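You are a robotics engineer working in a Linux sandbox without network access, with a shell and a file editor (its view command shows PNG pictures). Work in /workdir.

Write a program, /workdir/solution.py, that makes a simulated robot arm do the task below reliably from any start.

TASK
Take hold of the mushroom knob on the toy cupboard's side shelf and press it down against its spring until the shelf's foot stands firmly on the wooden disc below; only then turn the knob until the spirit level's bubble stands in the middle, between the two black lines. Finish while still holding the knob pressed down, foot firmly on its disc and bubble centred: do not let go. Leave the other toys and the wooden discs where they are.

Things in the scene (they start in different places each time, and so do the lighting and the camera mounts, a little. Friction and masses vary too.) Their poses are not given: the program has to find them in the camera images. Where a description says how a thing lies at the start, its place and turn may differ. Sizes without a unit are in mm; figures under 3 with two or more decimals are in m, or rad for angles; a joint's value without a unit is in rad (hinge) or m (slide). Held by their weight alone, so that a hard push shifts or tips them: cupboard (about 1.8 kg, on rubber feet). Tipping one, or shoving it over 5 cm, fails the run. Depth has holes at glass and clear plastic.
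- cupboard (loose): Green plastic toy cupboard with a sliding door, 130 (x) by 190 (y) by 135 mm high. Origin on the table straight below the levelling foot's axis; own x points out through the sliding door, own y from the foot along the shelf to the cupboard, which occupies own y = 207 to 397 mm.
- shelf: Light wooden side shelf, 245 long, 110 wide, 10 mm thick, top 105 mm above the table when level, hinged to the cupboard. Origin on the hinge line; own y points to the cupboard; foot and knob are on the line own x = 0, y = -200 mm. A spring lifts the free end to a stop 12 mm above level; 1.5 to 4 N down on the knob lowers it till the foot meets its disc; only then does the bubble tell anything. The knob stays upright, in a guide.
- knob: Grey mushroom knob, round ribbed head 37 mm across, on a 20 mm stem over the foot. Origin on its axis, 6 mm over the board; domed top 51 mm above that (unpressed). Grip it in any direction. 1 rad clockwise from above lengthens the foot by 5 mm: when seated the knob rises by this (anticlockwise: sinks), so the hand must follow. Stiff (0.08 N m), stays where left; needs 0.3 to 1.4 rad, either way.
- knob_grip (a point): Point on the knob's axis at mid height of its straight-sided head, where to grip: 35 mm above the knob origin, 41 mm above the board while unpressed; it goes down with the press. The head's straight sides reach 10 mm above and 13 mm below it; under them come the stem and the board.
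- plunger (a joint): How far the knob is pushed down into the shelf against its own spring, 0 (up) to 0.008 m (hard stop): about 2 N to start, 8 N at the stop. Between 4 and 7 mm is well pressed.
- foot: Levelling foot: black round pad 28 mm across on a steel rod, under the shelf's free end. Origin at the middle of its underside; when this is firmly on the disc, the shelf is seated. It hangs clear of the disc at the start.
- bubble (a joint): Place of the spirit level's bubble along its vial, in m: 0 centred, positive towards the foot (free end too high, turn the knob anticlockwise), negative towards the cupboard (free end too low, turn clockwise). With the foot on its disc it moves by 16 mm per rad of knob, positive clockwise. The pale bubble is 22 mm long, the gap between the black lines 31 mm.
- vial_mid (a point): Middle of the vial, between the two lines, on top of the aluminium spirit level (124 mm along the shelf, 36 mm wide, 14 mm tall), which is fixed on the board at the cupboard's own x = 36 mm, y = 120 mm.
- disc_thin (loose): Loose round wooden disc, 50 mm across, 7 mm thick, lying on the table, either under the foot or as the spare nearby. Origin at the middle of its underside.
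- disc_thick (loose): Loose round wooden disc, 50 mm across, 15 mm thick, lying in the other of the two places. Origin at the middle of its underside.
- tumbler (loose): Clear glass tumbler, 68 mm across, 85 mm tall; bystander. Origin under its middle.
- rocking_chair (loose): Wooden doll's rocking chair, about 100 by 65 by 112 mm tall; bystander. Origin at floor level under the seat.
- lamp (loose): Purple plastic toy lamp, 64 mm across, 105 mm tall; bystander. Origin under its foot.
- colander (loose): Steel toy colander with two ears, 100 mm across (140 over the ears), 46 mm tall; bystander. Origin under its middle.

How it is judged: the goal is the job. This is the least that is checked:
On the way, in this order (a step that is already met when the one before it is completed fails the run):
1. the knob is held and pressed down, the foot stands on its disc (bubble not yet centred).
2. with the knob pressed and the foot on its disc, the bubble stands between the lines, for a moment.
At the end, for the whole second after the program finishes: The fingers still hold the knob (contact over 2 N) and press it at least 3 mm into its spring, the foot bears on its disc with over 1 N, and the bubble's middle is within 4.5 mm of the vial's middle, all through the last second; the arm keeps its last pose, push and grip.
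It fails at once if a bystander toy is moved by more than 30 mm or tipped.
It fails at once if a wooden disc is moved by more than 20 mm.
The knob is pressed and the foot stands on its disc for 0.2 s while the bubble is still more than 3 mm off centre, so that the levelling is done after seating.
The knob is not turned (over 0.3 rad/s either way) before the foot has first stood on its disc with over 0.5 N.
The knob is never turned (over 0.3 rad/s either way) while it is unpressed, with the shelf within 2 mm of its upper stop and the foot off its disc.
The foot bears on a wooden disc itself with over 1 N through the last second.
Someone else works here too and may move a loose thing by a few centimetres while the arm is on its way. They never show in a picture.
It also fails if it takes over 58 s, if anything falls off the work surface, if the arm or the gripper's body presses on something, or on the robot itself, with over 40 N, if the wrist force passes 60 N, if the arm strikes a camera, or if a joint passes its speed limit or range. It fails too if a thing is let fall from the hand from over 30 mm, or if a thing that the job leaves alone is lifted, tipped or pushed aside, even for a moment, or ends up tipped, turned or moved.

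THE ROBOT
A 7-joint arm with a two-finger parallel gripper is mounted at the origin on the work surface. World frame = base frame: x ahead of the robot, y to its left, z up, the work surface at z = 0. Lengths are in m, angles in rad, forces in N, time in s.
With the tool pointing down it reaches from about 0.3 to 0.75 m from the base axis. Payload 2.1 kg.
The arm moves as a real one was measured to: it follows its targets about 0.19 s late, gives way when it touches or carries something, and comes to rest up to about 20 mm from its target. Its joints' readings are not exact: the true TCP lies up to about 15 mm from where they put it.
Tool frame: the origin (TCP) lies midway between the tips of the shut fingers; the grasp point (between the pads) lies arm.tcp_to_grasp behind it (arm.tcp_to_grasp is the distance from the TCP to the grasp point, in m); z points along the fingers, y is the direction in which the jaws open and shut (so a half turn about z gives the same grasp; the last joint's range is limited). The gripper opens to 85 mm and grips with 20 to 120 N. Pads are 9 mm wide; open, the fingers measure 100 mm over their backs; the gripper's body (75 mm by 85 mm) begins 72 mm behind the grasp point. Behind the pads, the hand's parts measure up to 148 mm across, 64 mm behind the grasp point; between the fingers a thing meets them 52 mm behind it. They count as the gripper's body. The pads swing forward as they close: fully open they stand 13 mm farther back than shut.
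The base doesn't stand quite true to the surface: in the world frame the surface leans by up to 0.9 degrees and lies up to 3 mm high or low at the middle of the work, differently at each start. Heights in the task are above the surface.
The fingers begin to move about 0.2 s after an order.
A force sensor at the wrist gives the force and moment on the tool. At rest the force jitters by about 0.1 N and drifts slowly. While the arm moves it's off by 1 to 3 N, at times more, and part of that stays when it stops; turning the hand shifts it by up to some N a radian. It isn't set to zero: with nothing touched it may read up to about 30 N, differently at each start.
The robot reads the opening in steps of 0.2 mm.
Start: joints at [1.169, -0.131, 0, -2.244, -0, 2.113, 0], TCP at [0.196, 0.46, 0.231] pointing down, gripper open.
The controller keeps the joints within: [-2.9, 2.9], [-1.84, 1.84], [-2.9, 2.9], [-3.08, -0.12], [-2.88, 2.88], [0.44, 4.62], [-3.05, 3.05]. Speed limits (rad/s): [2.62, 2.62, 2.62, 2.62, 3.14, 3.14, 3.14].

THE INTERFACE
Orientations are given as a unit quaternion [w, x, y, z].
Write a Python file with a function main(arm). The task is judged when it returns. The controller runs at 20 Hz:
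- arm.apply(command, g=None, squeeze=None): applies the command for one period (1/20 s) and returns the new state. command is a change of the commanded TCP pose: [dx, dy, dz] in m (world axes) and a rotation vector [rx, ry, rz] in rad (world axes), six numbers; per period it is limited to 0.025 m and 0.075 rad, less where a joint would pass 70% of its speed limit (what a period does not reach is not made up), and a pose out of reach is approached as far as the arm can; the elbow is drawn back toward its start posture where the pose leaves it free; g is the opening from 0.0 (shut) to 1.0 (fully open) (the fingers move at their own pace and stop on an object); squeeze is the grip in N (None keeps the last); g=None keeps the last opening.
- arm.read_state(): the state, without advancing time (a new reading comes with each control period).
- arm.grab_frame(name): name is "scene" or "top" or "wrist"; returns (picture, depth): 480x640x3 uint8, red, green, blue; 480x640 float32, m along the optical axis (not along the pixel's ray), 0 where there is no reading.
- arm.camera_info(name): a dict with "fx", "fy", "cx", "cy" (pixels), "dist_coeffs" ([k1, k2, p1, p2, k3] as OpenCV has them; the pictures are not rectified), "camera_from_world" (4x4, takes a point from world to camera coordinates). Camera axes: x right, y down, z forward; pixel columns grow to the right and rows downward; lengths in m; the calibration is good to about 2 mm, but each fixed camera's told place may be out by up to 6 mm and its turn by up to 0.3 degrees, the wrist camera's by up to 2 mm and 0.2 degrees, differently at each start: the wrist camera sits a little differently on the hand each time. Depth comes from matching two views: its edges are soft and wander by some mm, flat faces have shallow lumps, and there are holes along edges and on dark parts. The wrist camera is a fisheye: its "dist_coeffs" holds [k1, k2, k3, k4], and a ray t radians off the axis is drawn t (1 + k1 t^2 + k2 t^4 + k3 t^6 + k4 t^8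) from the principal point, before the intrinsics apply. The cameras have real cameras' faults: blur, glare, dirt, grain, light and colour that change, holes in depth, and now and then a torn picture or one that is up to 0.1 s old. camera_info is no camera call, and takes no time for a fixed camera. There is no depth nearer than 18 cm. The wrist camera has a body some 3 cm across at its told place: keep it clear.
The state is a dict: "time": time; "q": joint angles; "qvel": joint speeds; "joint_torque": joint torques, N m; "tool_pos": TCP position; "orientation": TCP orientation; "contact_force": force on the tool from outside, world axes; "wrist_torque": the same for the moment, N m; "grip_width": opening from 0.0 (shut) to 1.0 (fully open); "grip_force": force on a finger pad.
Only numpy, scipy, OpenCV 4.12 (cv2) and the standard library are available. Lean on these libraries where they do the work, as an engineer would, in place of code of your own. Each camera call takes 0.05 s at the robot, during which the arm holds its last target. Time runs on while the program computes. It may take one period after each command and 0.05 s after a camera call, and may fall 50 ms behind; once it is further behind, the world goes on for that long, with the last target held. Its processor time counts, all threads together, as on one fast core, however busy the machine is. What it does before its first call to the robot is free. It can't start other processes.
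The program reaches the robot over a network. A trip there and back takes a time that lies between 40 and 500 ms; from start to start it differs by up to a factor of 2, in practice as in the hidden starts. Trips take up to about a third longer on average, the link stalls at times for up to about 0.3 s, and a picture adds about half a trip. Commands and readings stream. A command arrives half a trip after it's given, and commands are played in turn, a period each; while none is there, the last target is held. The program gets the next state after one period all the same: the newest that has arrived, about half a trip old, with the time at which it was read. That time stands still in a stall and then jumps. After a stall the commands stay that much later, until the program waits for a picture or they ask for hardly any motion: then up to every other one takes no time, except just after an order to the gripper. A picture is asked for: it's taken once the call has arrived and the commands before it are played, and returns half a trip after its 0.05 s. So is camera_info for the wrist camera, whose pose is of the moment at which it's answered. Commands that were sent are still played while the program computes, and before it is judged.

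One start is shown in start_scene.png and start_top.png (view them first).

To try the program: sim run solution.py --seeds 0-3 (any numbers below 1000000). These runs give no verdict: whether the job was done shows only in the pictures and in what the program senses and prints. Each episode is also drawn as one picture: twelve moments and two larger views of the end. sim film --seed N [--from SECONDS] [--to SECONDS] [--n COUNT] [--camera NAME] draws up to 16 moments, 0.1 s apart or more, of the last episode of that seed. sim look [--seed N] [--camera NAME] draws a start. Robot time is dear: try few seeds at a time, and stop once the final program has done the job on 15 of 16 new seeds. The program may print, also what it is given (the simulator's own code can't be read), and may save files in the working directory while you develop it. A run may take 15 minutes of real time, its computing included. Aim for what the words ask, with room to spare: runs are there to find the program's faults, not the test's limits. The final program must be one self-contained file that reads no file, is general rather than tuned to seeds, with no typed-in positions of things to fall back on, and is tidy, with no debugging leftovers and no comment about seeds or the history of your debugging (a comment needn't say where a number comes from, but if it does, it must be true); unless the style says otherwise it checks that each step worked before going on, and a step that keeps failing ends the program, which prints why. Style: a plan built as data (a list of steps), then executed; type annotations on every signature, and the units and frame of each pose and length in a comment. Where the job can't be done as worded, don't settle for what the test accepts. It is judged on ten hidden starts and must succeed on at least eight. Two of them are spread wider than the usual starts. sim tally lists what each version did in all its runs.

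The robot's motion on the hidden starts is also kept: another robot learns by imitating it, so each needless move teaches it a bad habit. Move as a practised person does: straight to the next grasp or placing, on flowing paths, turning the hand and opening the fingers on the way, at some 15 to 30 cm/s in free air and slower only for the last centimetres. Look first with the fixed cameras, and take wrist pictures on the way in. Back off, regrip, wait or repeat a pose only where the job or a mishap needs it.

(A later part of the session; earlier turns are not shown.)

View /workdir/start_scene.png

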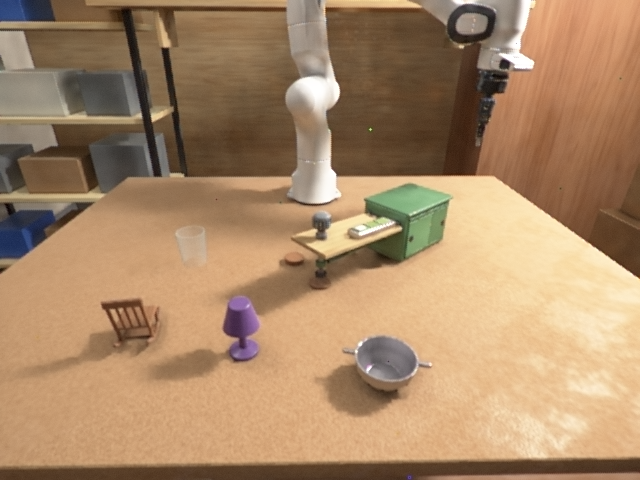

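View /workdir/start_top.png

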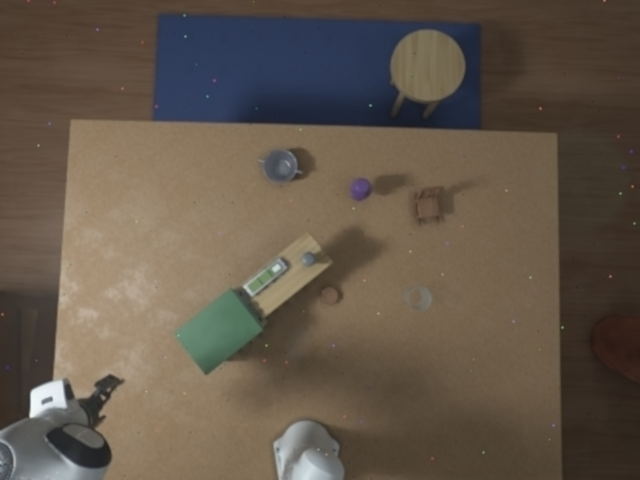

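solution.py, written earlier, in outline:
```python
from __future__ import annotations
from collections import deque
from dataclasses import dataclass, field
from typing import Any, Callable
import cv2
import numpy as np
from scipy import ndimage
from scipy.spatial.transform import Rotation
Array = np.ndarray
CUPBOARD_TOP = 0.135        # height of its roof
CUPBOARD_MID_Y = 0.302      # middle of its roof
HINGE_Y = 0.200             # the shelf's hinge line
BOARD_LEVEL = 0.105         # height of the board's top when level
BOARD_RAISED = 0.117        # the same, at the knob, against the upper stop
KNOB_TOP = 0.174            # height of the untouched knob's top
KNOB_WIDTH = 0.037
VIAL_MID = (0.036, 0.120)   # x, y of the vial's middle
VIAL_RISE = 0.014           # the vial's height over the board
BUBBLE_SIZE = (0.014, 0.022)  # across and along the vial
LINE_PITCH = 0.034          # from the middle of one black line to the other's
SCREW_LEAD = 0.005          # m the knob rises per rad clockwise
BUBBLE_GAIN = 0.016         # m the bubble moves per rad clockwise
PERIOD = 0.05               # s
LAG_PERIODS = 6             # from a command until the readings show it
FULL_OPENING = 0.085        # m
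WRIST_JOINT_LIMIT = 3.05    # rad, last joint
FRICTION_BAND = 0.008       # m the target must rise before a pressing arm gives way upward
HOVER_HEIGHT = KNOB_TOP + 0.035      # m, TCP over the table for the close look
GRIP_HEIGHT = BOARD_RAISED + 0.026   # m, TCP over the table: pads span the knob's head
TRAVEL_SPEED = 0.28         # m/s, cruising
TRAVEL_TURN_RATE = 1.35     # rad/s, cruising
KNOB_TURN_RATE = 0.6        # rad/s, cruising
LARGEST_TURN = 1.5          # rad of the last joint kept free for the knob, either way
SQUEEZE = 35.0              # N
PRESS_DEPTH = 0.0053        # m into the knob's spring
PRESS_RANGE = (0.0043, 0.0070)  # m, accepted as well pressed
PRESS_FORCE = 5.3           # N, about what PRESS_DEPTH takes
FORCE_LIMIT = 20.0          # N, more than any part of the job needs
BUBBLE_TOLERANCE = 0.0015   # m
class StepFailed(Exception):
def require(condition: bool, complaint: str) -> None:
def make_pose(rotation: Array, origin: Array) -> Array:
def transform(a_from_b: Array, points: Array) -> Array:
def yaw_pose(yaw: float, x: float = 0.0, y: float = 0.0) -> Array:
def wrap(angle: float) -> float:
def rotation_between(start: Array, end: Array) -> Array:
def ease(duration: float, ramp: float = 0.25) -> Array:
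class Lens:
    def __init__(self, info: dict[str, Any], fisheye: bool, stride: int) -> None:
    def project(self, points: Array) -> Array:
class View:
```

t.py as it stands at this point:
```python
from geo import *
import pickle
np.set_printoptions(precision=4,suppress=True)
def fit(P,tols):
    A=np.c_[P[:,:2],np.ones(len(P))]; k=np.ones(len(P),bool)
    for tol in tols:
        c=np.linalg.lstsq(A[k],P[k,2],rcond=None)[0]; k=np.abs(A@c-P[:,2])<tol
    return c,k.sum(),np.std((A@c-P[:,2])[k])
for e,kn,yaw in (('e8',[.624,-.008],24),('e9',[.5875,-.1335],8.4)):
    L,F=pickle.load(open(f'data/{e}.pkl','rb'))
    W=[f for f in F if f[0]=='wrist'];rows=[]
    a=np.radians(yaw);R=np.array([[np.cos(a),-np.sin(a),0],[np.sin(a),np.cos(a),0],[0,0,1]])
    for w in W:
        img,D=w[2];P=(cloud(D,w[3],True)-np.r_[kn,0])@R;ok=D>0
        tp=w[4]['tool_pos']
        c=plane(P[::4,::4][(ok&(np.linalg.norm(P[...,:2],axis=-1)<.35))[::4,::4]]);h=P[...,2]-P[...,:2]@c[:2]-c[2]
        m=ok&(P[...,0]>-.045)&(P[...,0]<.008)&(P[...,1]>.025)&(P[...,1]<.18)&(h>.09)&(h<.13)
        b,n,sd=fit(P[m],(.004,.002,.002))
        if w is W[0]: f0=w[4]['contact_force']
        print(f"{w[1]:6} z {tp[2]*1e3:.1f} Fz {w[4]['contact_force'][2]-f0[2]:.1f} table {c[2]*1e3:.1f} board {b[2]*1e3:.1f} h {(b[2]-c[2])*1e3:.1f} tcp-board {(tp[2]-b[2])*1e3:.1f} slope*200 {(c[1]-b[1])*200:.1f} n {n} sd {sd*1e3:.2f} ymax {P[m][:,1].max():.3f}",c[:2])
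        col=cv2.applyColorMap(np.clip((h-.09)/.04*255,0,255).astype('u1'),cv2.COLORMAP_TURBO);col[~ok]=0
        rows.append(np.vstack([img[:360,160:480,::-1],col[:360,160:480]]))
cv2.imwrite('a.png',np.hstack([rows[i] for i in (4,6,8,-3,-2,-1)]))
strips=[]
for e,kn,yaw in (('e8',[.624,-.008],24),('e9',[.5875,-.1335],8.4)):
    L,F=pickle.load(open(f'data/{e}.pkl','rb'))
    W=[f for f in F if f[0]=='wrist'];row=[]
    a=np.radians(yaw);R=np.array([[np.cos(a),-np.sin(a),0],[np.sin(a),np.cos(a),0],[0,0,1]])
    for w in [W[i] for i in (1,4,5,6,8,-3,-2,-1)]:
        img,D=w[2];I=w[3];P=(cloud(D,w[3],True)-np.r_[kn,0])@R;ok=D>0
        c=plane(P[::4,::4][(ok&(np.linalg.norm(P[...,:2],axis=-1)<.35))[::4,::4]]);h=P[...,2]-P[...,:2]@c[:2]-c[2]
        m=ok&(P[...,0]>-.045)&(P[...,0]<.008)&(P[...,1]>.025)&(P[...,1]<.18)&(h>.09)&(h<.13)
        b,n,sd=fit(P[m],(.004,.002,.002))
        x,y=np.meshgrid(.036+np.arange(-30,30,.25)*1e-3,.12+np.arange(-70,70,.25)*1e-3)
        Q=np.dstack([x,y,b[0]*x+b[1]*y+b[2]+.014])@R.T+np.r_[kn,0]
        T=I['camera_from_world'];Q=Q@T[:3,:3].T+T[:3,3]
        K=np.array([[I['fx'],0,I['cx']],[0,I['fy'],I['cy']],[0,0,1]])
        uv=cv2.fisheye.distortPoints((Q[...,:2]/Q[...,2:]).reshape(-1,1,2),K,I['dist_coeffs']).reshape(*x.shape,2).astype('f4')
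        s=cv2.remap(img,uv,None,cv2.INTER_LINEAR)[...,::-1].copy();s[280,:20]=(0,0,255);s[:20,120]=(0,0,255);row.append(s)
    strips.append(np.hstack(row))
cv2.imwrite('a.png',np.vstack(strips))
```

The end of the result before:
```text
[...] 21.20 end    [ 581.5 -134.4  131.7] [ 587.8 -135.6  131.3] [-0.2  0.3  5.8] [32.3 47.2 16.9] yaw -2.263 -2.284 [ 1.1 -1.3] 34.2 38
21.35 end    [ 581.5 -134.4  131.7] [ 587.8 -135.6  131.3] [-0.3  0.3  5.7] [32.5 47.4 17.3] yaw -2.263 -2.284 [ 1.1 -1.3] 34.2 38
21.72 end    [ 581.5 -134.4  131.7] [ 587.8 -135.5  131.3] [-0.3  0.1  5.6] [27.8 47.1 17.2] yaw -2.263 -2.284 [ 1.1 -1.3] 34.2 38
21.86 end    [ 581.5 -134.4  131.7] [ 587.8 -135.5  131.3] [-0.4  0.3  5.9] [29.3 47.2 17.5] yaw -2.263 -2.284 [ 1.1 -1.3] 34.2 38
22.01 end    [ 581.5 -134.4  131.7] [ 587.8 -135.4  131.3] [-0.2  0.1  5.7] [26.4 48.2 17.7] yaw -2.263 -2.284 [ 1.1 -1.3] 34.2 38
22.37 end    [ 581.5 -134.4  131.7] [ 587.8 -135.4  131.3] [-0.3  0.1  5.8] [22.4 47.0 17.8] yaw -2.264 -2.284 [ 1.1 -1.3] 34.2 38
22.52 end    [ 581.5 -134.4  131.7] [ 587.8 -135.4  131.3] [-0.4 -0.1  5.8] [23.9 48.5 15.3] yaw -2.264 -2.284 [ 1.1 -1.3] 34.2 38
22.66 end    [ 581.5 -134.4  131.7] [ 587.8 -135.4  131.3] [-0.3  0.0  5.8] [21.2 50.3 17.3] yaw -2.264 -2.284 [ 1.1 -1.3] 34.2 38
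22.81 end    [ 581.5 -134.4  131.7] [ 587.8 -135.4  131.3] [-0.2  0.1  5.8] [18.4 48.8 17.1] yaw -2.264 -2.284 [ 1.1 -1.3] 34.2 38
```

```bash
cd /workdir; cat > t3.py <<'E'
exec(open('t.py').read().split("for e,kn")[0])
ims=[]
for e in ('e8','e9'):
    L,F=pickle.load(open(f'data/{e}.pkl','rb'))
    P,h,c,cc,kn,m,mc=locate(*F[0][2],F[0][3]);v=cc-kn;a=np.arctan2(-v[0],v[1])
    R=np.array([[np.cos(a),-np.sin(a),0],[np.sin(a),np.cos(a),0],[0,0,1]]);r=[]
    for w in [f for f in F if f[0]=='scene']:
        img,D=w[2];P=(cloud(D,w[3])-np.r_[kn[:2],0])@R;ok=D>0
        c=plane(P[::2,::2][(ok&(np.linalg.norm(P[...,:2],axis=-1)<.5))[::2,::2]]);h=P[...,2]-P[...,:2]@c[:2]-c[2]
        m=ok&(np.abs(P[...,0])<.05)&(np.abs(P[...,1]-.302)<.08)&(np.abs(h-.135)<.012)
        b,n,sd=fit(np.c_[P[m][:,0],P[m][:,1]-.302,h[m]],(.004,.004,.004))
        print(e,w[1],'roof roll,pitch,height',b,n,round(sd,4))
        r.append(cv2.resize(img[170:310,220:500,::-1],None,fx=2.3,fy=2.3,interpolation=cv2.INTER_CUBIC))
    ims.append(np.hstack([r[0],r[3],r[5]]))
cv2.imwrite('a.png',np.vstack(ims))
E
python3 t3.py
```

View /workdir/a.png

```text
e8  roof roll,pitch,height [-0.0062 -0.      0.1348] 1517 0.0011
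e8 close roof roll,pitch,height [-0.0117  0.0057  0.1349] 1504 0.0011
e8 press roof roll,pitch,height [0.0047 0.008  0.135 ] 1523 0.0011
e8 back roof roll,pitch,height [-0.0149 -0.0038  0.1352] 1543 0.0011
e8 cw roof roll,pitch,height [-0.0115  0.0054  0.135 ] 1547 0.0011
e8 ccw roof roll,pitch,height [-0.017   0.011   0.1355] 1559 0.0011
e9  roof roll,pitch,height [0.0014 0.0088 0.1358] 1541 0.0013
e9 close roof roll,pitch,height [0.0026 0.0043 0.1355] 1516 0.0013
e9 press roof roll,pitch,height [0.0008 0.0115 0.1367] 1537 0.0013
e9 back roof roll,pitch,height [0.0021 0.027  0.1367] 1529 0.0013
e9 cw roof roll,pitch,height [-0.0055  0.0087  0.137 ] 1534 0.0014
e9 ccw roof roll,pitch,height [0.0062 0.0189 0.1373] 1534 0.0014
```

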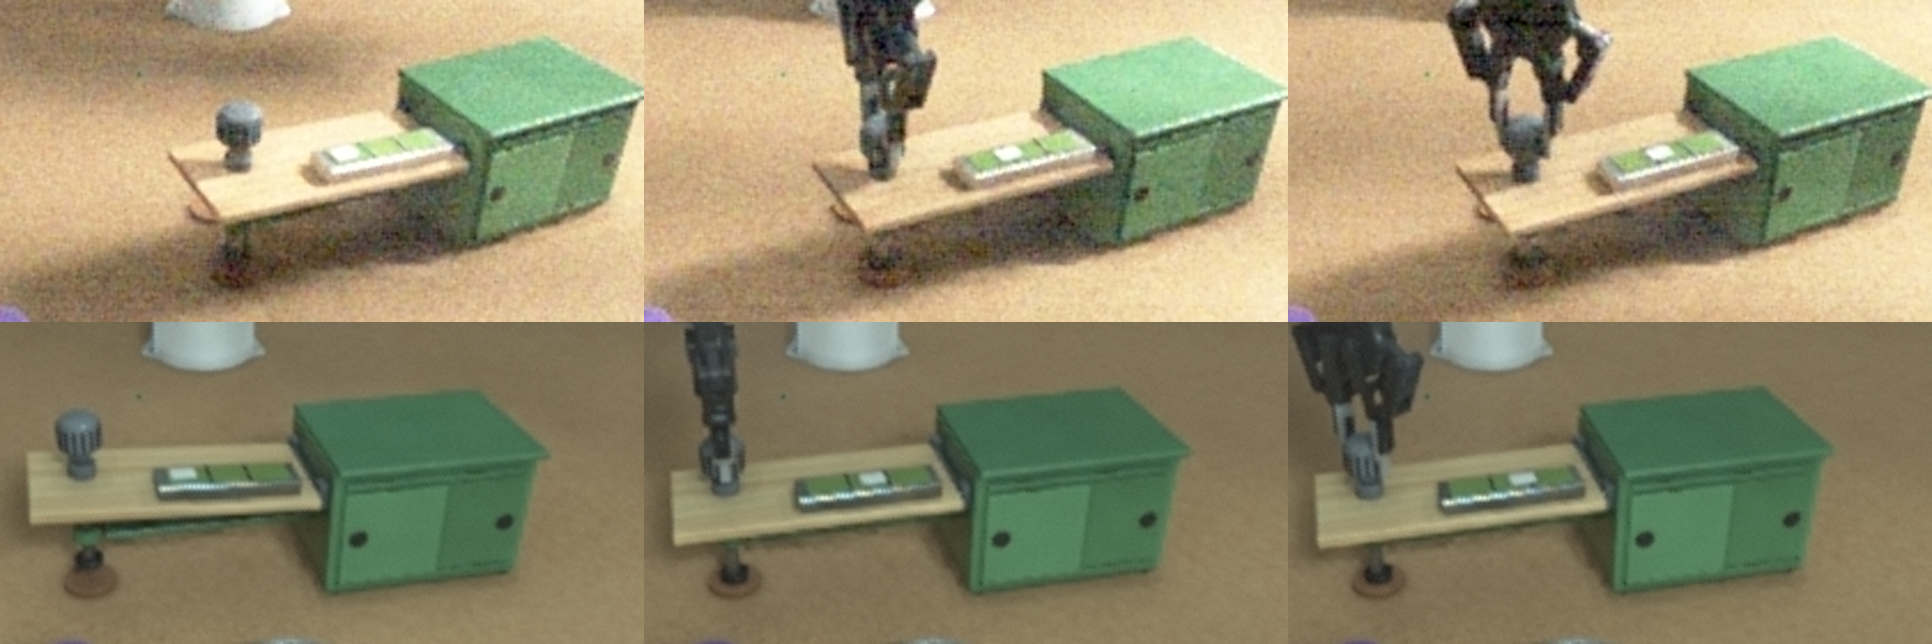

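```bash
cd /workdir; cat > kin.py <<'E'
import numpy as np,pickle
from scipy.spatial.transform import Rotation as Rot
DH=[(0,.333,0),(0,0,-np.pi/2),(0,.316,np.pi/2),(.0825,0,np.pi/2),(-.0825,.384,-np.pi/2),(0,0,np.pi/2),(.088,0,np.pi/2)]
TOOL=np.eye(4)
def fk(q,jac=False):
    T=np.eye(4);Z=[];O=[]
    for (a,d,al),t in zip(DH,q):
        ca,sa,c,s=np.cos(al),np.sin(al),np.cos(t),np.sin(t)
        T=T@np.array([[c,-s,0,a],[s*ca,c*ca,-sa,-d*sa],[s*sa,c*sa,ca,d*ca],[0,0,0,1]]);Z.append(T[:3,2]);O.append(T[:3,3])
    T=T@TOOL
    if not jac: return T
    Z=np.array(Z);O=np.array(O)
    return T,np.vstack([np.cross(Z,T[:3,3]-O).T,Z.T])
def pose(s):
    T=np.eye(4);T[:3,:3]=Rot.from_quat(s['orientation'],scalar_first=True).as_matrix();T[:3,3]=s['tool_pos'];return T
L=pickle.load(open('data/e8.pkl','rb'))[0]
TOOL=np.linalg.inv(fk(L[0]['q']))@pose(L[0])
Q0=np.array([1.169,-.131,0,-2.244,0,2.113,0])
def ik(q,T):
    q=q.copy()
    for _ in range(3):
        C,J=fk(q,True);e=np.r_[T[:3,3]-C[:3,3],Rot.from_matrix(T[:3,:3]@C[:3,:3].T).as_rotvec()]
        q+=np.linalg.pinv(J)@e
    return q
if __name__=='__main__':
    np.set_printoptions(precision=0,suppress=True,linewidth=200,floatmode='fixed')
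    print(TOOL.round(4).tolist(),np.abs(fk(L[100]['q'])-pose(L[100])).max(),fk(Q0)[:3,3].tolist())
    for s in L[:215:3]:
        T=np.eye(4);T[:3,3]=s['cmd'];T[:3,:3]=Rot.from_euler('z',-s['cyaw']).as_matrix()@np.diag([1,-1,-1])
        qc=ik(s['q'],T)
        print(f"{s['time']:5.2f}",s['q']*1e3,(qc-s['q'])*1e3,s['qvel']*1e3,s['joint_torque']*100)
E
python3 kin.py
```

```text
[[1.0, 0.0, -0.0, -0.0], [-0.0, 1.0, -0.0, -0.0], [0.0, 0.0, 1.0, 0.2984], [0.0, 0.0, 0.0, 1.0]] 1.850949948867253e-15 [0.19554070933058926, 0.4601907939059815, 0.2311568326787825]
 0.49 [ 1169.  -125.     0. -2244.     0.  2113.     0.] [-0. -6. -1. -1. -0.  1. -1.] [ 0.  0.  2. -2.  1.  1. -3.] [   -4. -2766.   -28.  2356.    63.   254.    -7.]
 0.63 [ 1169.  -125.    -0. -2244.    -0.  2113.     0.] [-2. -8. -2. -3. -0.  1.  2.] [-3. -3.  0. -1.  2. -1. -0.] [  -15. -2760.   -23.  2347.    64.   247.    -5.]
 0.78 [ 1169.  -125.     0. -2244.     0.  2113.     0.] [ -7. -14.  -6. -10.  -1.   1.  13.] [ 3.  2. -1. -0. -1. -4.  2.] [  -28. -2776.   -52.  2343.    74.   244.    -0.]
 0.93 [ 1169.  -125.    -2. -2244.     0.  2113.    -0.] [-19. -28. -15. -25.  -3.   3.  36.] [  1.   4. -31.   2.  -2.   1.  -2.] [ -100. -2796.   -95.  2316.    70.   242.    29.]
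 1.07 [ 1167.  -125.    -8. -2244.    -0.  2113.     2.] [-34. -49. -26. -46.  -7.   4.  71.] [-46.  -2. -54. -16.   1.   2.  64.] [ -160. -2866.  -128.  2299.    66.   241.    56.]
 1.24 [ 1152.  -126.   -19. -2250.     0.  2113.    24.] [-50. -75. -38. -68. -13.   5. 101.] [-123.  -27.  -83.  -65.   -4.    1.  189.] [ -173. -2998.  -132.  2300.    54.   245.    49.]
 1.38 [ 1132.  -134.   -33. -2263.    -0.  2113.    54.] [-71. -95. -52. -84. -23.   5. 136.] [-187. -102. -118. -127.    2.    2.  270.] [ -179. -2991.  -145.  2305.    24.   246.    50.]
 1.52 [ 1099.  -155.   -53. -2285.    -1.  2113.   100.] [ -92. -100.  -65.  -85.  -34.    4.  165.] [-262. -168. -154. -172.  -33.    1.  361.] [ -185. -2882.  -136.  2296.     9.   238.    61.]
 1.69 [ 1047.  -186.   -82. -2315.   -10.  2113.   168.] [-106.  -84.  -71.  -67.  -38.    3.  179.] [-355. -192. -195. -181.  -66.   -1.  455.] [ -180. -2721.  -109.  2288.    19.   236.    60.]
 1.84 [  988.  -213.  -113. -2340.   -21.  2113.   241.] [-121.  -56.  -78.  -39.  -38.    1.  194.] [-433. -159. -219. -143.  -85.    0.  512.] [ -181. -2585.   -85.  2304.    10.   234.    55.]
 1.98 [  922.  -230.  -146. -2355.   -33.  2113.   315.] [-131.  -18.  -85.   -1.  -33.    0.  208.] [-496.  -84. -238.  -63.  -80.    2.  550.] [ -153. -2485.   -36.  2304.    12.   236.    44.]
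 2.13 [  846.  -236.  -183. -2358.   -44.  2113.   399.] [-130.   28.  -86.   45.  -21.   -2.  213.] [-527.    2. -244.   -2.  -55.    7.  572.] [ -137. -2447.     4.  2386.    16.   257.    46.]
 2.28 [  766.  -235.  -220. -2356.   -50.  2113.   486.] [-121.   84.  -83.  104.   -3.   -7.  212.] [-528.   20. -245.   54.  -22.   -0.  592.] [  -92. -2286.    54.  2543.    21.   302.    48.]
 2.44 [  685.  -220.  -258. -2332.   -51.  2113.   579.] [-103.  136.  -76.  155.   19.  -15.  199.] [-496.  189. -230.  253.    1.   -1.  601.] [  -81. -2225.   100.  2508.    57.   281.    58.]
 2.58 [  619.  -181.  -289. -2286.   -51.  2113.   664.] [-88. 169. -74. 190.  46. -28. 189.] [-445.  350. -202.  395.   -0.   -1.  608.] [  -76. -2351.    98.  2504.   129.   267.    52.]
 2.73 [  556.  -119.  -316. -2219.   -45.  2113.   752.] [-71. 178. -67. 206.  70. -45. 167.] [-399.  459. -156.  480.  113.    2.  552.] [  -71. -2599.    57.  2499.   169.   236.    50.]
 2.89 [  497.   -43.  -338. -2139.   -20.  2113.   833.] [-56. 164. -54. 201.  73. -63. 142.] [-356.  497. -106.  522.  174.    1.  483.] [  -64. -2904.    15.  2507.   160.   174.    50.]
 3.04 [  446.    30.  -350. -2061.     6.  2108.   901.] [-45. 142. -42. 186.  67. -75. 120.] [-321.  467.  -54.  518.  172.  -81.  424.] [  -60. -3195.   -46.  2530.   162.   155.    45.]
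 3.18 [  404.    91.  -354. -1990.    28.  2093.   956.] [-35. 115. -30. 160.  57. -73.  98.] [-280.  397.   -4.  474.  139. -117.  357.] [  -48. -3416.  -111.  2524.   165.   161.    47.]
 3.34 [  365.   147.  -354. -1922.    47.  2075.  1006.] [-23.  79. -18. 119.  43. -62.  69.] [-204.  306.    1.  376.   94. -102.  270.] [  -46. -3617.  -108.  2512.   160.   161.    39.]
 3.49 [  340.   186.  -354. -1874.    58.  2061.  1039.] [-13.  48.  -8.  82.  32. -52.  45.] [-144.  204.   20.  266.   49.  -75.  177.] [  -40. -3745.   -66.  2520.   163.   162.    43.]
 3.63 [  318.   208.  -345. -1844.    62.  2053.  1060.] [ -6.  25.  -1.  54.  25. -43.  28.] [-149.  119.   93.  155.    6.  -48.  117.] [  -41. -3826.   -96.  2528.   167.   168.    47.]
 4.11 [  284.   223.  -313. -1822.    62.  2045.  1081.] [ -3.   9.   0.  31.  16. -35.  14.] [-3. -0.  3.  1. -0. -2.  2.] [ -111. -3863.  -156.  2543.   143.   157.    54.]
 4.25 [  279.   223.  -308. -1822.    62.  2045.  1081.] [ -2.   8.   0.  31.  15. -35.  14.] [-70.  -1.  77.   2.  -1.  -2.  10.] [ -120. -3874.  -143.  2542.   123.   164.    47.]
 4.40 [  266.   223.  -294. -1821.    62.  2045.  1083.] [ -2.   7.  -0.  30.  11. -35.  15.] [-99.   1. 100.   6.   3.   1.   9.] [ -110. -3899.  -139.  2544.   109.   165.    43.]
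 4.55 [  252.   223.  -279. -1820.    62.  2045.  1084.] [ -1.   7.  -1.  30.   7. -35.  16.] [-90.   1.  97.   1.   1.  -1.   6.] [ -100. -3916.  -118.  2555.    87.   164.    45.]
 4.70 [  238.   223.  -264. -1820.    62.  2045.  1085.] [  0.   6.  -1.  29.   4. -35.  17.] [-89.   1.  96.   8.  -2.  -1.   9.] [ -109. -3925.  -116.  2551.    79.   170.    49.]
 4.85 [  225.   223.  -251. -1819.    62.  2045.  1086.] [  1.   5.  -2.  28.   0. -34.  18.] [-86.   2.  91.   6.   2.   0.  11.] [ -100. -3940.   -96.  2548.    48.   169.    40.]
 5.38 [  194.   223.  -218. -1818.    62.  2045.  1089.] [  3.   3.  -2.  27.  -8. -34.  21.] [-2.  0.  2.  2. -2.  0.  3.] [ -103. -3975.   -67.  2544.    33.   169.    48.]
 5.53 [  194.   223.  -218. -1818.    62.  2045.  1089.] [  2.   5.  -3.  25.  -7. -31.  20.] [-7. -1.  7.  0.  1. -0.  2.] [ -112. -3972.   -75.  2551.    12.   167.    45.]
 5.67 [  189.   223.  -212. -1818.    61.  2045.  1090.] [  1.  12.  -3.  21.  -6. -20.  18.] [-60.   2.  63.  -1. -15.  -1.  11.] [ -125. -3952.   -75.  2533.    19.   179.    45.]
 5.83 [  179.   223.  -201. -1818.    59.  2045.  1091.] [-1. 21. -3. 14. -4. -4. 15.] [-71.  12.  71.   2. -13.   1.  -1.] [ -125. -3876.   -72.  2455.    18.   192.    41.]
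 5.97 [  167.   227.  -191. -1818.    58.  2045.  1091.] [-1. 26. -3.  9. -3. 12. 13.] [-79.  51.  71.   1.  -6.  -2.  -1.] [ -118. -3861.   -60.  2421.    19.   230.    37.]
 6.12 [  156.   237.  -181. -1818.    57.  2045.  1091.] [-0. 22. -3.  5. -4. 22. 12.] [-76.  83.  61.   2.  -1.   2.  -0.] [ -107. -3938.   -52.  2437.    27.   297.    33.]
 6.28 [  145.   250.  -172. -1818.    56.  2048.  1091.] [ 1. 12. -2.  4. -5. 23. 13.] [-66.  81.  61.   2.  -6.  49.   1.] [  -99. -4028.   -52.  2447.    26.   314.    34.]
 6.43 [  135.   260.  -163. -1818.    55.  2056.  1091.] [ 3.  1. -2.  4. -7. 15. 15.] [-57.  46.  59.   1. -10.  34.  -0.] [ -107. -4123.   -47.  2461.    23.   303.    28.]
 6.58 [  128.   263.  -156. -1818.    53.  2058.  1091.] [ 3. -2. -2.  4. -7. 13. 16.] [-48.   3.  51.   2. -11.   2.  -1.] [ -105. -4111.   -51.  2453.    19.   305.    40.]
 6.73 [  121.   263.  -148. -1818.    51.  2059.  1091.] [ 4. -3. -3.  4. -7. 12. 18.] [-47.   3.  51.  -0. -11.   2.  -5.] [ -109. -4106.   -42.  2447.    13.   308.    30.]
 6.88 [  114.   263.  -141. -1818.    50.  2059.  1091.] [ 4. -3. -3.  4. -8. 12. 19.] [-44.   2.  46.  -2. -12.   0.   0.] [ -113. -4114.   -33.  2457.     9.   303.    50.]
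 7.03 [  107.   263.  -133. -1818.    48.  2059.  1092.] [ 4. -3. -3.  4. -8. 12. 20.] [-45.   2.  45.  -0. -11.   3.   6.] [ -114. -4119.   -31.  2453.    25.   306.    39.]
 7.17 [  102.   263.  -127. -1818.    46.  2059.  1093.] [ 4. -3. -3.  4. -8. 12. 20.] [-39.  -4.  43.  -1. -15.   0.   9.] [ -113. -4120.   -17.  2462.    24.   312.    51.]
 7.33 [   96.   263.  -121. -1818.    44.  2060.  1094.] [ 4. -4. -3.  4. -8. 12. 20.] [-36.   2.  41.   3. -12.   1.   8.] [ -114. -4126.   -20.  2449.    24.   306.    48.]
 7.78 [   86.   263.  -110. -1818.    41.  2060.  1096.] [ 4. -2. -3.  3. -8. 14. 20.] [ 4.  2. -1. -2.  0. -1. -3.] [ -112. -4132.    -3.  2457.    24.   308.    42.]
 7.94 [   84.   263.  -108. -1818.    40.  2060.  1096.] [ 3.  6. -3. -3. -6. 28. 19.] [-19.  -1.  25.   1.  -8.   3.   6.] [ -114. -4104.   -10.  2444.    23.   312.    41.]
 8.10 [   80.   264.  -103. -1818.    39.  2062.  1097.] [  3.  20.  -2. -13.  -5.  51.  18.] [-34.  18.  36.   2.  -5.  33.   1.] [ -117. -3971.    -2.  2327.    20.   312.    41.]
 8.25 [   75.   271.   -98. -1818.    39.  2073.  1097.] [  2.  31.  -2. -22.  -3.  68.  16.] [-33.  82.  35. -22.  -5. 123.   2.] [ -112. -3919.     2.  2236.    23.   303.    35.]
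 8.40 [   70.   288.   -93. -1825.    39.  2097.  1097.] [  3.  29.  -2. -22.  -3.  64.  16.] [-33. 133.  31. -60.   1. 192.  -2.] [ -107. -4036.    12.  2273.    28.   305.    32.]
 8.54 [   65.   307.   -89. -1834.    39.  2124.  1097.] [  3.  16.  -2. -16.  -4.  47.  16.] [-32. 136.  31. -49.  -1. 169.   3.] [ -108. -4216.     2.  2336.    27.   310.    47.]
 8.69 [   61.   325.   -84. -1838.    39.  2144.  1097.] [  4.  -2.  -3. -12.  -5.  28.  17.] [-24.  95.  27. -16.  -1.  96.  -3.] [ -102. -4325.     5.  2339.    25.   306.    30.]
 8.85 [   57.   335.   -80. -1839.    38.  2153.  1097.] [  4. -11.  -3. -11.  -6.  19.  18.] [-24.  24.  25.  -1.  -6.  18.   3.] [ -111. -4340.     4.  2332.    15.   315.    38.]
 8.99 [   54.   335.   -77. -1839.    37.  2154.  1097.] [  5. -12.  -4. -11.  -6.  18.  19.] [-17.  -2.  22.  -2.  -5.  -0.   0.] [ -115. -4302.    10.  2314.    21.   313.    39.]
 9.14 [   51.   335.   -74. -1839.    36.  2154.  1098.] [  5. -12.  -4. -11.  -7.  18.  19.] [-22.  -3.  21.   1. -11.   1.   3.] [ -115. -4300.    19.  2319.    12.   313.    39.]
 9.28 [   48.   335.   -71. -1839.    35.  2154.  1098.] [  5. -14.  -4. -14.  -7.  20.  20.] [-22.   2.  25.   1.  -8.   0.   7.] [ -112. -4311.    14.  2310.     8.   313.    42.]
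 9.44 [   45.   335.   -67. -1839.    34.  2154.  1099.] [  5. -16.  -4. -18.  -7.  21.  20.] [-18.   2.  19.  -1.  -9.   2.   6.] [  -94. -4314.    23.  2297.    10.   310.    44.]
 9.60 [   43.   335.   -64. -1839.    33.  2154.  1100.] [  5. -18.  -4. -21.  -7.  22.  20.] [-16.   4.  23.   1. -10.   0.   5.] [ -113. -4310.    28.  2277.    18.   313.    42.]
 9.74 [   41.   335.   -62. -1839.    32.  2154.  1101.] [  5. -20.  -4. -24.  -7.  24.  20.] [-17.  -1.  16.  -1. -10.  -1.   2.] [ -114. -4316.    26.  2270.    18.   298.    43.]
 9.89 [   38.   335.   -60. -1839.    31.  2154.  1101.] [  5. -22.  -4. -27.  -7.  25.  20.] [-14.  -0.  18.  -6.  -5.   5.   6.] [ -115. -4330.    35.  2255.    20.   307.    46.]
10.03 [   37.   335.   -57. -1841.    30.  2156.  1102.] [  5. -24.  -4. -29.  -7.  25.  20.] [-11.   0.  15. -12.  -5.  10.   6.] [ -116. -4338.    31.  2268.    18.   313.    44.]
10.19 [   34.   335.   -55. -1842.    29.  2157.  1103.] [  5. -25.  -4. -29.  -7.  24.  20.] [-9.  2. 12. -9. -6.  7.  6.] [ -110. -4359.    34.  2267.    11.   306.    48.]
10.34 [   33.   335.   -53. -1844.    28.  2158.  1103.] [  5. -27.  -4. -30.  -7.  23.  20.] [-10.  -1.  13.  -6.  -3.   5.   2.] [ -104. -4377.    38.  2266.    17.   304.    46.]
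10.49 [   31.   335.   -51. -1845.    27.  2159.  1104.] [  5. -29.  -4. -31.  -7.  22.  20.] [-11.  -1.  15.  -7.  -3.   6.   1.] [ -113. -4391.    32.  2267.    19.   313.    44.]
10.64 [   29.   335.   -49. -1845.    27.  2159.  1104.] [  5. -31.  -4. -31.  -7.  22.  20.] [-10.   0.   9.  -3.  -6.   1.   3.] [ -111. -4415.    38.  2269.    12.   318.    45.]
10.80 [   28.   335.   -48. -1846.    26.  2159.  1105.] [  5. -32.  -4. -32.  -7.  21.  20.] [-10.  -1.  12.  -6.  -3.  -2.   4.] [ -113. -4436.    46.  2269.    17.   303.    35.]
10.94 [   26.   335.   -46. -1846.    25.  2159.  1105.] [  5. -34.  -4. -33.  -7.  20.  20.] [-9. -0. 13. -1. -9.  0.  1.] [ -113. -4448.    46.  2270.    16.   311.    44.]
11.09 [   25.   335.   -45. -1846.    25.  2159.  1106.] [  5. -36.  -4. -34.  -7.  20.  20.] [-8. -2.  9. -0. -1. -3.  2.] [ -112. -4453.    53.  2260.    20.   309.    47.]
11.57 [   22.   333.   -41. -1847.    24.  2159.  1106.] [  5. -33.  -4. -33.  -7.  20.  20.] [ 2. -4.  1. -2.  1. -1. -1.] [ -110. -4445.    46.  2266.    18.   310.    41.]
11.72 [   22.   332.   -41. -1847.    23.  2159.  1106.] [  5. -33.  -4. -33.  -7.  20.  20.] [-2.  1.  3. -3.  0. -2. -1.] [ -107. -4440.    47.  2261.    18.   301.    37.]
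11.87 [   21.   332.   -40. -1847.    23.  2159.  1107.] [  5. -33.  -4. -33.  -7.  20.  20.] [-10.  -2.   8.  -4.  -2.  -2.   0.] [ -108. -4450.    49.  2270.     8.   299.    45.]
12.03 [   20.   332.   -39. -1848.    23.  2159.  1107.] [  5. -33.  -4. -33.  -7.  20.  20.] [-6.  2. 12.  0.  1. -2.  0.] [ -106. -4452.    52.  2257.     8.   295.    45.]
12.16 [   19.   331.   -38. -1848.    22.  2160.  1107.] [  5. -32.  -3. -32.  -7.  19.  20.] [-12. -18.  12.  -5.   7.   2.  -0.] [  -98. -4402.    61.  2239.    18.   291.    42.]
12.32 [   18.   329.   -37. -1850.    21.  2160.  1107.] [  5. -30.  -4. -30.  -7.  19.  20.] [-9. -1.  8.  3. -2.  2. -2.] [ -116. -4409.    51.  2263.    16.   295.    47.]
12.47 [   17.   329.   -36. -1850.    21.  2160.  1107.] [  5. -30.  -4. -30.  -7.  19.  20.] [-7. -3.  6.  2. -1.  1.  1.] [ -104. -4411.    49.  2266.    17.   301.    50.]
```

```bash
cd /workdir; cat > model.py <<'E'
import kin
from kin import *
KQ=np.array([40,30,50,25,35,25,10.]);DQ=np.array([4,6,5,5,3,2,1.]);KX=np.array([400,400,400,15,15,15.]);DX=np.array([37,37,37,2,2,2.])
MI=np.array([1.2,1.8,1.1,1.0,.12,.12,.08])
def mats(q,p):
    T,J=fk(q,True);r=-T[:3,2]*.1914;J=J.copy();J[:3]+=np.cross(J[3:].T,r).T
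    return np.diag(KQ*p[0])+J.T@np.diag(KX*np.repeat(p[1:3],3))@J,np.diag(DQ*p[3])+J.T@np.diag(DX*np.repeat(p[4:6],3))@J
def adv(q,v,qc,K,D,f,b,dt):
    A=np.diag(MI)/dt+D+K*dt;r=MI*v/dt+K@(qc-q)+b;v=v.tolist();A=A.tolist()
    for _ in range(5):
        for i in range(7):
            a=A[i];s=r[i]-sum(x*y for x,y in zip(a,v))+a[i]*v[i]
            v[i]=(s-f[i] if s>f[i] else s+f[i] if s<-f[i] else 0)/a[i]
    v=np.array(v);return q+v*dt,v
def load(n,t1):
    L=[s for s in pickle.load(open(f'data/{n}.pkl','rb'))[0] if s['time']<t1]
    t=np.array([s['time'] for s in L]);t=np.minimum.accumulate((t-np.arange(len(t))*.05)[::-1]*-1)[::-1]*0+t
    QC=[]
    for i,s in enumerate(L):
        T=np.eye(4);T[:3,3]=s['cmd'];T[:3,:3]=s['R'] if 'R' in s else Rot.from_euler('z',-s['cyaw']).as_matrix()@np.diag([1,-1,-1])
        QC.append(ik(L[min(i+6,len(L)-1)]['q'],T))
    return t,np.array(QC),np.array([s['q'] for s in L]),np.array([s['tool_pos'] for s in L])
def sim(d,p,f,b,delay):
    t,QC,Q,P=d;q=Q[0].copy();v=np.zeros(7);dt=.025;ts=np.arange(t[0],t[-1],dt);out=[]
    C=np.array([np.interp(ts-delay,t,QC[:,j]) for j in range(7)]).T
    for k,c in enumerate(C):
        if k%4==0:K,D=mats(Q[min(np.searchsorted(t,ts[k]),len(t)-1)],p)
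        out.append(q);q,v=adv(q,v,c,K,D,f,b,dt)
    out=np.array(out);return np.array([np.interp(t,ts,out[:,j]) for j in range(7)]).T
if __name__=='__main__':
    from scipy.optimize import least_squares
    np.set_printoptions(precision=2,suppress=True,linewidth=200)
    for n in ('e8','e9'):
        d=load(n,11.2);JJ=[fk(q,True)[1] for q in d[2]];w=np.where(d[0]>3.7,1,.3)[:,None]
        def res(x):
            e=sim(d,x[:6],x[6:13],x[13:20],x[20])-d[2]
            return (np.array([J@a for J,a in zip(JJ,e)])*[1,1,1,.2,.2,.2]*w*1e3).ravel()
        x0=np.r_[np.ones(6),.6,1,.6,1.1,.7,.7,.4,np.zeros(7),.1]
        r=least_squares(lambda x:np.r_[res(x),(x-x0)*4],x0,diff_step=None,x_scale=1,max_nfev=25,jac=lambda x:np.array([(np.r_[res(x+dx),(x+dx-x0)*4]-np.r_[res(x-dx),(x-dx-x0)*4])/.02 for dx in np.eye(21)*.01]).T)
        print(n,r.x[:6],r.x[6:13],r.x[13:20],r.x[20],res(r.x).reshape(-1,6)[70:].std(0),res(x0).reshape(-1,6)[70:].std(0));np.save(f'fit_{n}.npy',r.x)
E
time python3 model.py
```

```text
e8 [1.11 1.21 0.27 1.3  0.87 0.2 ] [0.54 1.02 0.71 1.4  0.56 0.65 0.36] [-0.06  2.   -0.04 -1.43 -0.07 -0.04  0.04] 0.1735865987998212 [0.39 0.16 0.89 0.14 0.31 0.16] [0.62 0.29 2.   0.17 0.59 0.06]
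e9 [1.07 1.22 0.68 1.39 0.84 0.5 ] [0.69 1.05 0.78 1.07 0.61 0.61 0.44] [ 0.09  2.08  0.18 -1.33 -0.15 -0.08 -0.04] 0.1742906769658827 [0.59 0.19 0.74 0.17 0.53 0.12] [0.79 0.45 1.88 0.17 0.62 0.22]

real	1m0.690s
user	1m7.456s
sys	0m0.336s
```

```bash
cd /workdir; cat > fake.py <<'E'
from model import *
import solution as S
from collections import deque
class Fake:
    def __init__(s,rng):
        x=np.load('fit_e9.npy');s.p=x[:6]*rng.uniform(.9,1.1,6);s.f=x[6:13]*rng.uniform(.8,1.25,7);s.b=x[13:20]*rng.uniform(.6,1.4)
        s.n=rng.integers(6,9);s.q=Q0.copy();s.v=np.zeros(7);s.qc=Q0.copy();s.T=fk(Q0);s.h=deque([Q0.copy()]*s.n,maxlen=s.n);s.t=0;s.log=[]
        for i in range(10):s.apply(np.zeros(6))
        s.t=0;s.log=[]
    def apply(s,c,g=None,sq=None):
        s.T=S.make_pose(Rot.from_rotvec(c[3:]).as_matrix()@s.T[:3,:3],s.T[:3,3]+c[:3]);old=s.qc
        J=fk(s.qc,True)[1];s.qc=ik(s.qc+.04*(np.eye(7)-np.linalg.pinv(J)@J)@(Q0-s.qc),s.T)
        K,D=mats(s.q,s.p)
        for a in (.5,1):
            s.h.append(old+(s.qc-old)*a);s.q,s.v=adv(s.q,s.v,s.h[0],K,D,s.f,s.b,.025)
        s.t+=.05;s.log.append(fk(s.q));return s.read_state()
    def read_state(s):
        T=fk(s.q);return dict(time=s.t,q=s.q,qvel=s.v,tool_pos=T[:3,3],orientation=Rot.from_matrix(T[:3,:3]).as_quat(scalar_first=True),contact_force=np.zeros(3))
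class R(S.Robot):
    def __init__(s,arm):
        s.arm=arm;s.state=arm.read_state();s.aim=s.pose;s.raw_forces=deque([np.zeros(3)],maxlen=4);s.force_zero=np.zeros(3)
def setup(seed,up):
    rng=np.random.default_rng(seed);a=Fake(rng);job=S.Job(R(a))
    x,y,psi=rng.uniform(.45,.7),rng.uniform(-.2,.03),rng.uniform(-.55,.55)
    job.world_from_own=S.yaw_pose(psi,x,y);by=np.arctan2(y,x)
    job.hand_yaw=by+np.clip(S.wrap(psi-1.86-by),-1.55,1.55)-psi
    goal=job.hand_pose(S.HOVER_HEIGHT);r=job.robot
    if up:
        sh=goal[:3,3]+[0,0,up]-r.aim[:3,3];tn=S.rotation_between(r.aim,goal);e=S.ease(np.linalg.norm(sh)/.21);d=S.ease(.9,.5)
        n=len(e)+3;E=np.zeros(n);E[:len(e)]=e;Dn=np.zeros(n);Dn[-len(d):]=d
        for u,w in zip(E,Dn): r.step(sh*u-np.array([0,0,up])*w,tn*u)
    else: S.glide(r,goal)
    r.hold(.35)
    job.world_from_own=job.world_from_own@S.make_pose(Rot.from_rotvec(np.r_[rng.normal(0,.009,2),0]).as_matrix(),rng.normal(0,.007,3))
    return job
def ctl(job,kp,ki,kr,ts,td,lag=6,tol=.0015,kz=None,tilt=True,sag=0):
    robot=job.robot;start,goal=robot.pose,job.hand_pose(S.GRIP_HEIGHT)
    shift,turn=goal[:3,3]-start[:3,3],S.rotation_between(start if tilt else robot.aim,goal)
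    sw,dw=np.cumsum(S.ease(ts,.5)),np.cumsum(S.ease(td,.4));path=deque([start]*lag,maxlen=lag);pe=np.zeros(3);pr=np.zeros(3);la=0
    for tick in range(70):
        a,d=sw[min(tick,len(sw)-1)],dw[min(tick,len(dw)-1)]
        w=S.make_pose(Rot.from_rotvec(turn*a).as_matrix()@start[:3,:3],start[:3,3]+shift*[a,a,d])
        e=path[0][:3,3]-robot.pose[:3,3];er=S.rotation_between(robot.pose,path[0])
        g=np.array([1,1,1 if kz is None else kz])
        robot.step(w[:3,3]-path[-1][:3,3]+g*(ki*.05*e+kp*(e-pe)),S.rotation_between(path[-1],w)+kr*(ki*.05*er+kp*(er-pr)));pe=e;pr=er;path.append(w)
        m=robot.pose[:3,3]-goal[:3,3]
        if np.linalg.norm(m[:2])<tol and abs(m[2])<.003:break
def trial(args):
    import copy
    up,kw=args;out=[]
    for job in JOBS[up]:
        job=copy.deepcopy(job);a=job.robot.arm;n=len(a.log);ctl(job,**kw);T=(len(a.log)-n)*.05;job.robot.hold(.55)
        g=job.hand_pose(S.GRIP_HEIGHT);P=np.array([t[:3,3] for t in a.log[n:]])-g[:3,3]
        out.append([T,np.linalg.norm(P[-1,:2])*1e3,abs(P[-1,2])*1e3,np.degrees(np.linalg.norm(S.rotation_between(a.log[-1],g)[:2])),(P[:,2]-np.minimum.accumulate(P[:,2])).max()*1e3,(np.linalg.norm(np.diff(P[:,:2],axis=0),axis=1).sum()-np.linalg.norm(P[0,:2]-P[-1,:2]))*1e3])
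    return f"{up} {kw} mean {np.mean(out,0)} p90 {np.percentile(out,90,axis=0)}"
JOBS={up:[setup(s,up) for s in range(24)] for up in (0,.04)}
np.set_printoptions(precision=1,suppress=True,linewidth=200)
if __name__=='__main__':
    from multiprocessing import Pool
    A=[(up,dict(kp=kp,ki=ki,kr=kr,ts=.6,td=td,tilt=tilt)) for up in (0,.04) for td in (1.,) for kp,ki in ((0,2.2),(.6,2),(1,2),(1,3.5),(1.5,3)) for kr,tilt in ((0,False),(0,True),(1,True))]
    print('T lat z tilt rebound wiggle')
    for l in Pool(4).map(trial,A):print(l)
E
OMP_NUM_THREADS=1 OPENBLAS_NUM_THREADS=1 python3 fake.py
```

```text
Traceback (most recent call last):
  File "/workdir/fake.py", line 56, in <module>
    JOBS={up:[setup(s,up) for s in range(24)] for up in (0,.04)}
              ~~~~~^^^^^^
  File "/workdir/fake.py", line 23, in setup
    rng=np.random.default_rng(seed);a=Fake(rng);job=S.Job(R(a))
                                      ~~~~^^^^^
  File "/workdir/fake.py", line 7, in __init__
    s.n=rng.integers(6,9);s.q=Q0.copy();s.v=np.zeros(7);s.qc=Q0.copy();s.T=fk(Q0);s.h=deque([Q0.copy()]*s.n,maxlen=s.n);s.t=0;s.log=[]
                                                                                      ~~~~~^^^^^^^^^^^^^^^^^^^^^^^^^^^^
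TypeError: an integer is required
```

```bash
cd /workdir; sed -i 's/s.n=rng.integers(6,9)/s.n=int(rng.integers(7,11))/' fake.py; OMP_NUM_THREADS=1 OPENBLAS_NUM_THREADS=1 python3 fake.py
```

```text
T lat z tilt rebound wiggle
0 {'kp': 0, 'ki': 2.2, 'kr': 0, 'ts': 0.6, 'td': 1.0, 'tilt': False} mean [ 2.5  3.   1.3  1.3  8.2 20. ] p90 [ 3.5  5.6  4.   1.8 16.5 33.8]
0 {'kp': 0, 'ki': 2.2, 'kr': 0, 'ts': 0.6, 'td': 1.0, 'tilt': True} mean [ 2.6  3.1  1.5  0.9  7.9 20.4] p90 [ 3.5  5.7  3.3  1.4 16.7 33.7]
0 {'kp': 0, 'ki': 2.2, 'kr': 1, 'ts': 0.6, 'td': 1.0, 'tilt': True} mean [ 1.9  2.4  3.   0.3  4.7 16.5] p90 [ 3.5  4.5  9.   0.6 11.9 29.6]
0 {'kp': 0.6, 'ki': 2, 'kr': 0, 'ts': 0.6, 'td': 1.0, 'tilt': False} mean [ 1.8  1.3  1.3  1.5  6.5 16.4] p90 [ 2.5  2.1  3.3  2.  14.  28.6]
0 {'kp': 0.6, 'ki': 2, 'kr': 0, 'ts': 0.6, 'td': 1.0, 'tilt': True} mean [ 1.9  1.2  1.4  1.   6.4 18. ] p90 [ 2.6  1.8  3.7  1.4 14.  30.2]
0 {'kp': 0.6, 'ki': 2, 'kr': 1, 'ts': 0.6, 'td': 1.0, 'tilt': True} mean [ 1.7  1.7  2.1  0.2  4.3 16.7] p90 [ 2.3  2.8  8.4  0.4 10.5 28.2]
0 {'kp': 1, 'ki': 2, 'kr': 0, 'ts': 0.6, 'td': 1.0, 'tilt': False} mean [ 1.7  2.9  2.3  1.5  8.5 27. ] p90 [ 2.4  5.4  6.4  2.  19.5 57.4]
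0 {'kp': 1, 'ki': 2, 'kr': 0, 'ts': 0.6, 'td': 1.0, 'tilt': True} mean [ 1.8  2.7  2.   0.9  8.6 30.4] p90 [ 2.4  4.8  4.   1.4 18.7 59.8]
0 {'kp': 1, 'ki': 2, 'kr': 1, 'ts': 0.6, 'td': 1.0, 'tilt': True} mean [ 1.9  1.8  1.2  0.3  7.6 27.5] p90 [ 2.5  3.8  1.7  0.6 17.6 53.7]
0 {'kp': 1, 'ki': 3.5, 'kr': 0, 'ts': 0.6, 'td': 1.0, 'tilt': False} mean [ 2.2  6.   6.6  1.6 15.9 68.5] p90 [  3.5  12.1  16.7   2.   36.4 170.4]
0 {'kp': 1, 'ki': 3.5, 'kr': 0, 'ts': 0.6, 'td': 1.0, 'tilt': True} mean [ 2.3  5.8  5.9  1.2 16.5 74.9] p90 [  3.5  10.4  13.8   1.5  34.5 172.5]
0 {'kp': 1, 'ki': 3.5, 'kr': 1, 'ts': 0.6, 'td': 1.0, 'tilt': True} mean [ 2.4  3.9  2.7  0.8 13.5 61. ] p90 [  3.5   6.5   7.2   1.5  29.6 126.8]
0 {'kp': 1.5, 'ki': 3, 'kr': 0, 'ts': 0.6, 'td': 1.0, 'tilt': False} mean [  2.5  81.1  61.1   2.2 144.2 410. ] p90 [  3.5 109.4 173.8   2.1 327.3 650. ]
0 {'kp': 1.5, 'ki': 3, 'kr': 0, 'ts': 0.6, 'td': 1.0, 'tilt': True} mean [  2.6  67.1  79.8   2.8 155.8 352.7] p90 [  3.5  89.8 177.2   2.4 318.1 642.9]
0 {'kp': 1.5, 'ki': 3, 'kr': 1, 'ts': 0.6, 'td': 1.0, 'tilt': True} mean [  2.6  28.3  31.7   7.1  47.2 256.3] p90 [  3.5  95.8 105.4  21.9 135.8 574.9]
0.04 {'kp': 0, 'ki': 2.2, 'kr': 0, 'ts': 0.6, 'td': 1.0, 'tilt': False} mean [ 2.   2.8  3.3  1.5  5.  12.7] p90 [ 3.5  5.6  9.5  2.  13.4 28.6]
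0.04 {'kp': 0, 'ki': 2.2, 'kr': 0, 'ts': 0.6, 'td': 1.0, 'tilt': True} mean [ 2.   2.5  3.3  0.6  5.  11.6] p90 [ 3.4  4.8  9.7  0.9 13.1 24.7]
0.04 {'kp': 0, 'ki': 2.2, 'kr': 1, 'ts': 0.6, 'td': 1.0, 'tilt': True} mean [ 1.8  2.1  3.7  0.3  4.1 10. ] p90 [ 3.   4.6  9.7  0.5 11.4 20.8]
0.04 {'kp': 0.6, 'ki': 2, 'kr': 0, 'ts': 0.6, 'td': 1.0, 'tilt': False} mean [ 1.8  1.4  2.1  1.6  5.3 13.3] p90 [ 2.6  2.6  8.6  2.1 13.  27.7]
0.04 {'kp': 0.6, 'ki': 2, 'kr': 0, 'ts': 0.6, 'td': 1.0, 'tilt': True} mean [ 1.8  1.4  1.7  0.6  5.4 12.9] p90 [ 2.7  2.1  6.3  1.1 13.4 25.6]
0.04 {'kp': 0.6, 'ki': 2, 'kr': 1, 'ts': 0.6, 'td': 1.0, 'tilt': True} mean [ 1.8  1.8  2.4  0.3  3.8 11.5] p90 [ 2.6  4.2  8.5  0.6 10.7 20.9]
0.04 {'kp': 1, 'ki': 2, 'kr': 0, 'ts': 0.6, 'td': 1.0, 'tilt': False} mean [ 1.7  2.9  2.7  1.5  7.9 22.8] p90 [ 2.3  6.   5.9  2.1 19.1 47.9]
0.04 {'kp': 1, 'ki': 2, 'kr': 0, 'ts': 0.6, 'td': 1.0, 'tilt': True} mean [ 1.7  2.8  2.4  0.8  8.4 24. ] p90 [ 2.4  5.7  5.3  1.2 19.6 49.3]
0.04 {'kp': 1, 'ki': 2, 'kr': 1, 'ts': 0.6, 'td': 1.0, 'tilt': True} mean [ 1.9  2.1  1.4  0.3  7.  21.6] p90 [ 2.9  5.4  4.   0.8 15.9 48.1]
0.04 {'kp': 1, 'ki': 3.5, 'kr': 0, 'ts': 0.6, 'td': 1.0, 'tilt': False} mean [ 2.1  6.7  5.8  1.6 14.7 54.4] p90 [  3.5  12.6  11.3   2.1  30.6 141.1]
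0.04 {'kp': 1, 'ki': 3.5, 'kr': 0, 'ts': 0.6, 'td': 1.0, 'tilt': True} mean [ 2.1  5.8  5.5  0.7 13.6 54.3] p90 [  3.5  12.   13.5   1.1  30.8 141.4]
0.04 {'kp': 1, 'ki': 3.5, 'kr': 1, 'ts': 0.6, 'td': 1.0, 'tilt': True} mean [ 2.2  3.8  2.9  0.8 12.7 54. ] p90 [  3.5   7.8   7.7   1.6  27.9 133.6]
0.04 {'kp': 1.5, 'ki': 3, 'kr': 0, 'ts': 0.6, 'td': 1.0, 'tilt': False} mean [  2.7  70.8  68.5   6.9 141.  482.5] p90 [  3.5  97.6 159.4   2.1 298.6 622.3]
0.04 {'kp': 1.5, 'ki': 3, 'kr': 0, 'ts': 0.6, 'td': 1.0, 'tilt': True} mean [  2.8  63.7  68.8   5.  148.9 303.7] p90 [  3.5 113.2 168.2   2.7 315.7 608.9]
0.04 {'kp': 1.5, 'ki': 3, 'kr': 1, 'ts': 0.6, 'td': 1.0, 'tilt': True} mean [  2.7  35.9  19.7   7.7  44.  241.8] p90 [  3.5 103.6  45.4  21.1 121.6 482.1]
```

```bash
cd /workdir; cat > fit2.py <<'E'
from model import *
from scipy.optimize import least_squares
from multiprocessing import Pool
import sys
np.set_printoptions(precision=3,suppress=True,linewidth=200)
def prep(n,t1):
    d=load(n,t1);L=[s for s in pickle.load(open(f'data/{n}.pkl','rb'))[0] if s['time']<t1]
    t,QC,Q,P=d;ts=np.arange(t[0],t[-1],.025)
    G=np.array([s['joint_torque'] for s in L])*[0,1,1,1,1,1,0]
    return d,ts,np.array([np.interp(ts,t,G[:,j]) for j in range(7)]).T,np.array([fk(q,True)[1] for q in Q])
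DS=[prep('e8',11.2),prep('e9',11.4)]
def res(x):
    R=[]
    for (d,ts,G,JJ),delay in zip(DS,x[14:]):
        t,QC,Q,P=d;q=Q[0].copy();v=np.zeros(7);out=[]
        C=np.array([np.interp(ts-delay,t,QC[:,j]) for j in range(7)]).T
        for k,c in enumerate(C):
            if k%6==0:K,D=mats(Q[min(np.searchsorted(t,ts[k]),len(t)-1)],x[:6])
            out.append(q);q,v=adv(q,v,c,K,D,x[6:13],-x[13]*.1*G[k],.025)
        out=np.array(out);e=np.array([np.interp(t,ts,out[:,j]) for j in range(7)]).T-Q
        R.append(np.einsum('nij,nj->ni',JJ,e)*[1,1,1,.2,.2,.2]*np.where(t>3.7,1,.2)[:,None]*1e3)
    return np.r_[np.vstack(R).ravel(),(x-x0)*PR]
x0=np.r_[np.ones(6),.6,1,.6,1.1,.7,.7,.4,.5,[.17]*len(DS)];PR=np.r_[[100]*3,[5]*3,[4]*8,[1]*len(DS)]
if __name__=='__main__':
    P=Pool(4);n=len(x0)
    def jac(x):
        r=np.array(P.map(res,list(x+np.eye(n)*.01)+list(x-np.eye(n)*.01)));return ((r[:n]-r[n:])/.02).T
    r=least_squares(res,x0,jac=jac,max_nfev=25);print(r.x,res(r.x)[:-n].reshape(-1,6).std(0));np.save('fit.npy',r.x)
E
OMP_NUM_THREADS=1 OPENBLAS_NUM_THREADS=1 python3 fit2.py
```

```text
[1.003 1.025 1.    1.482 0.862 0.926 1.057 0.903 1.052 0.905 0.581 0.704 0.541 0.498 0.152 0.152] [0.7   0.241 0.679 0.232 0.297 0.355]
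```

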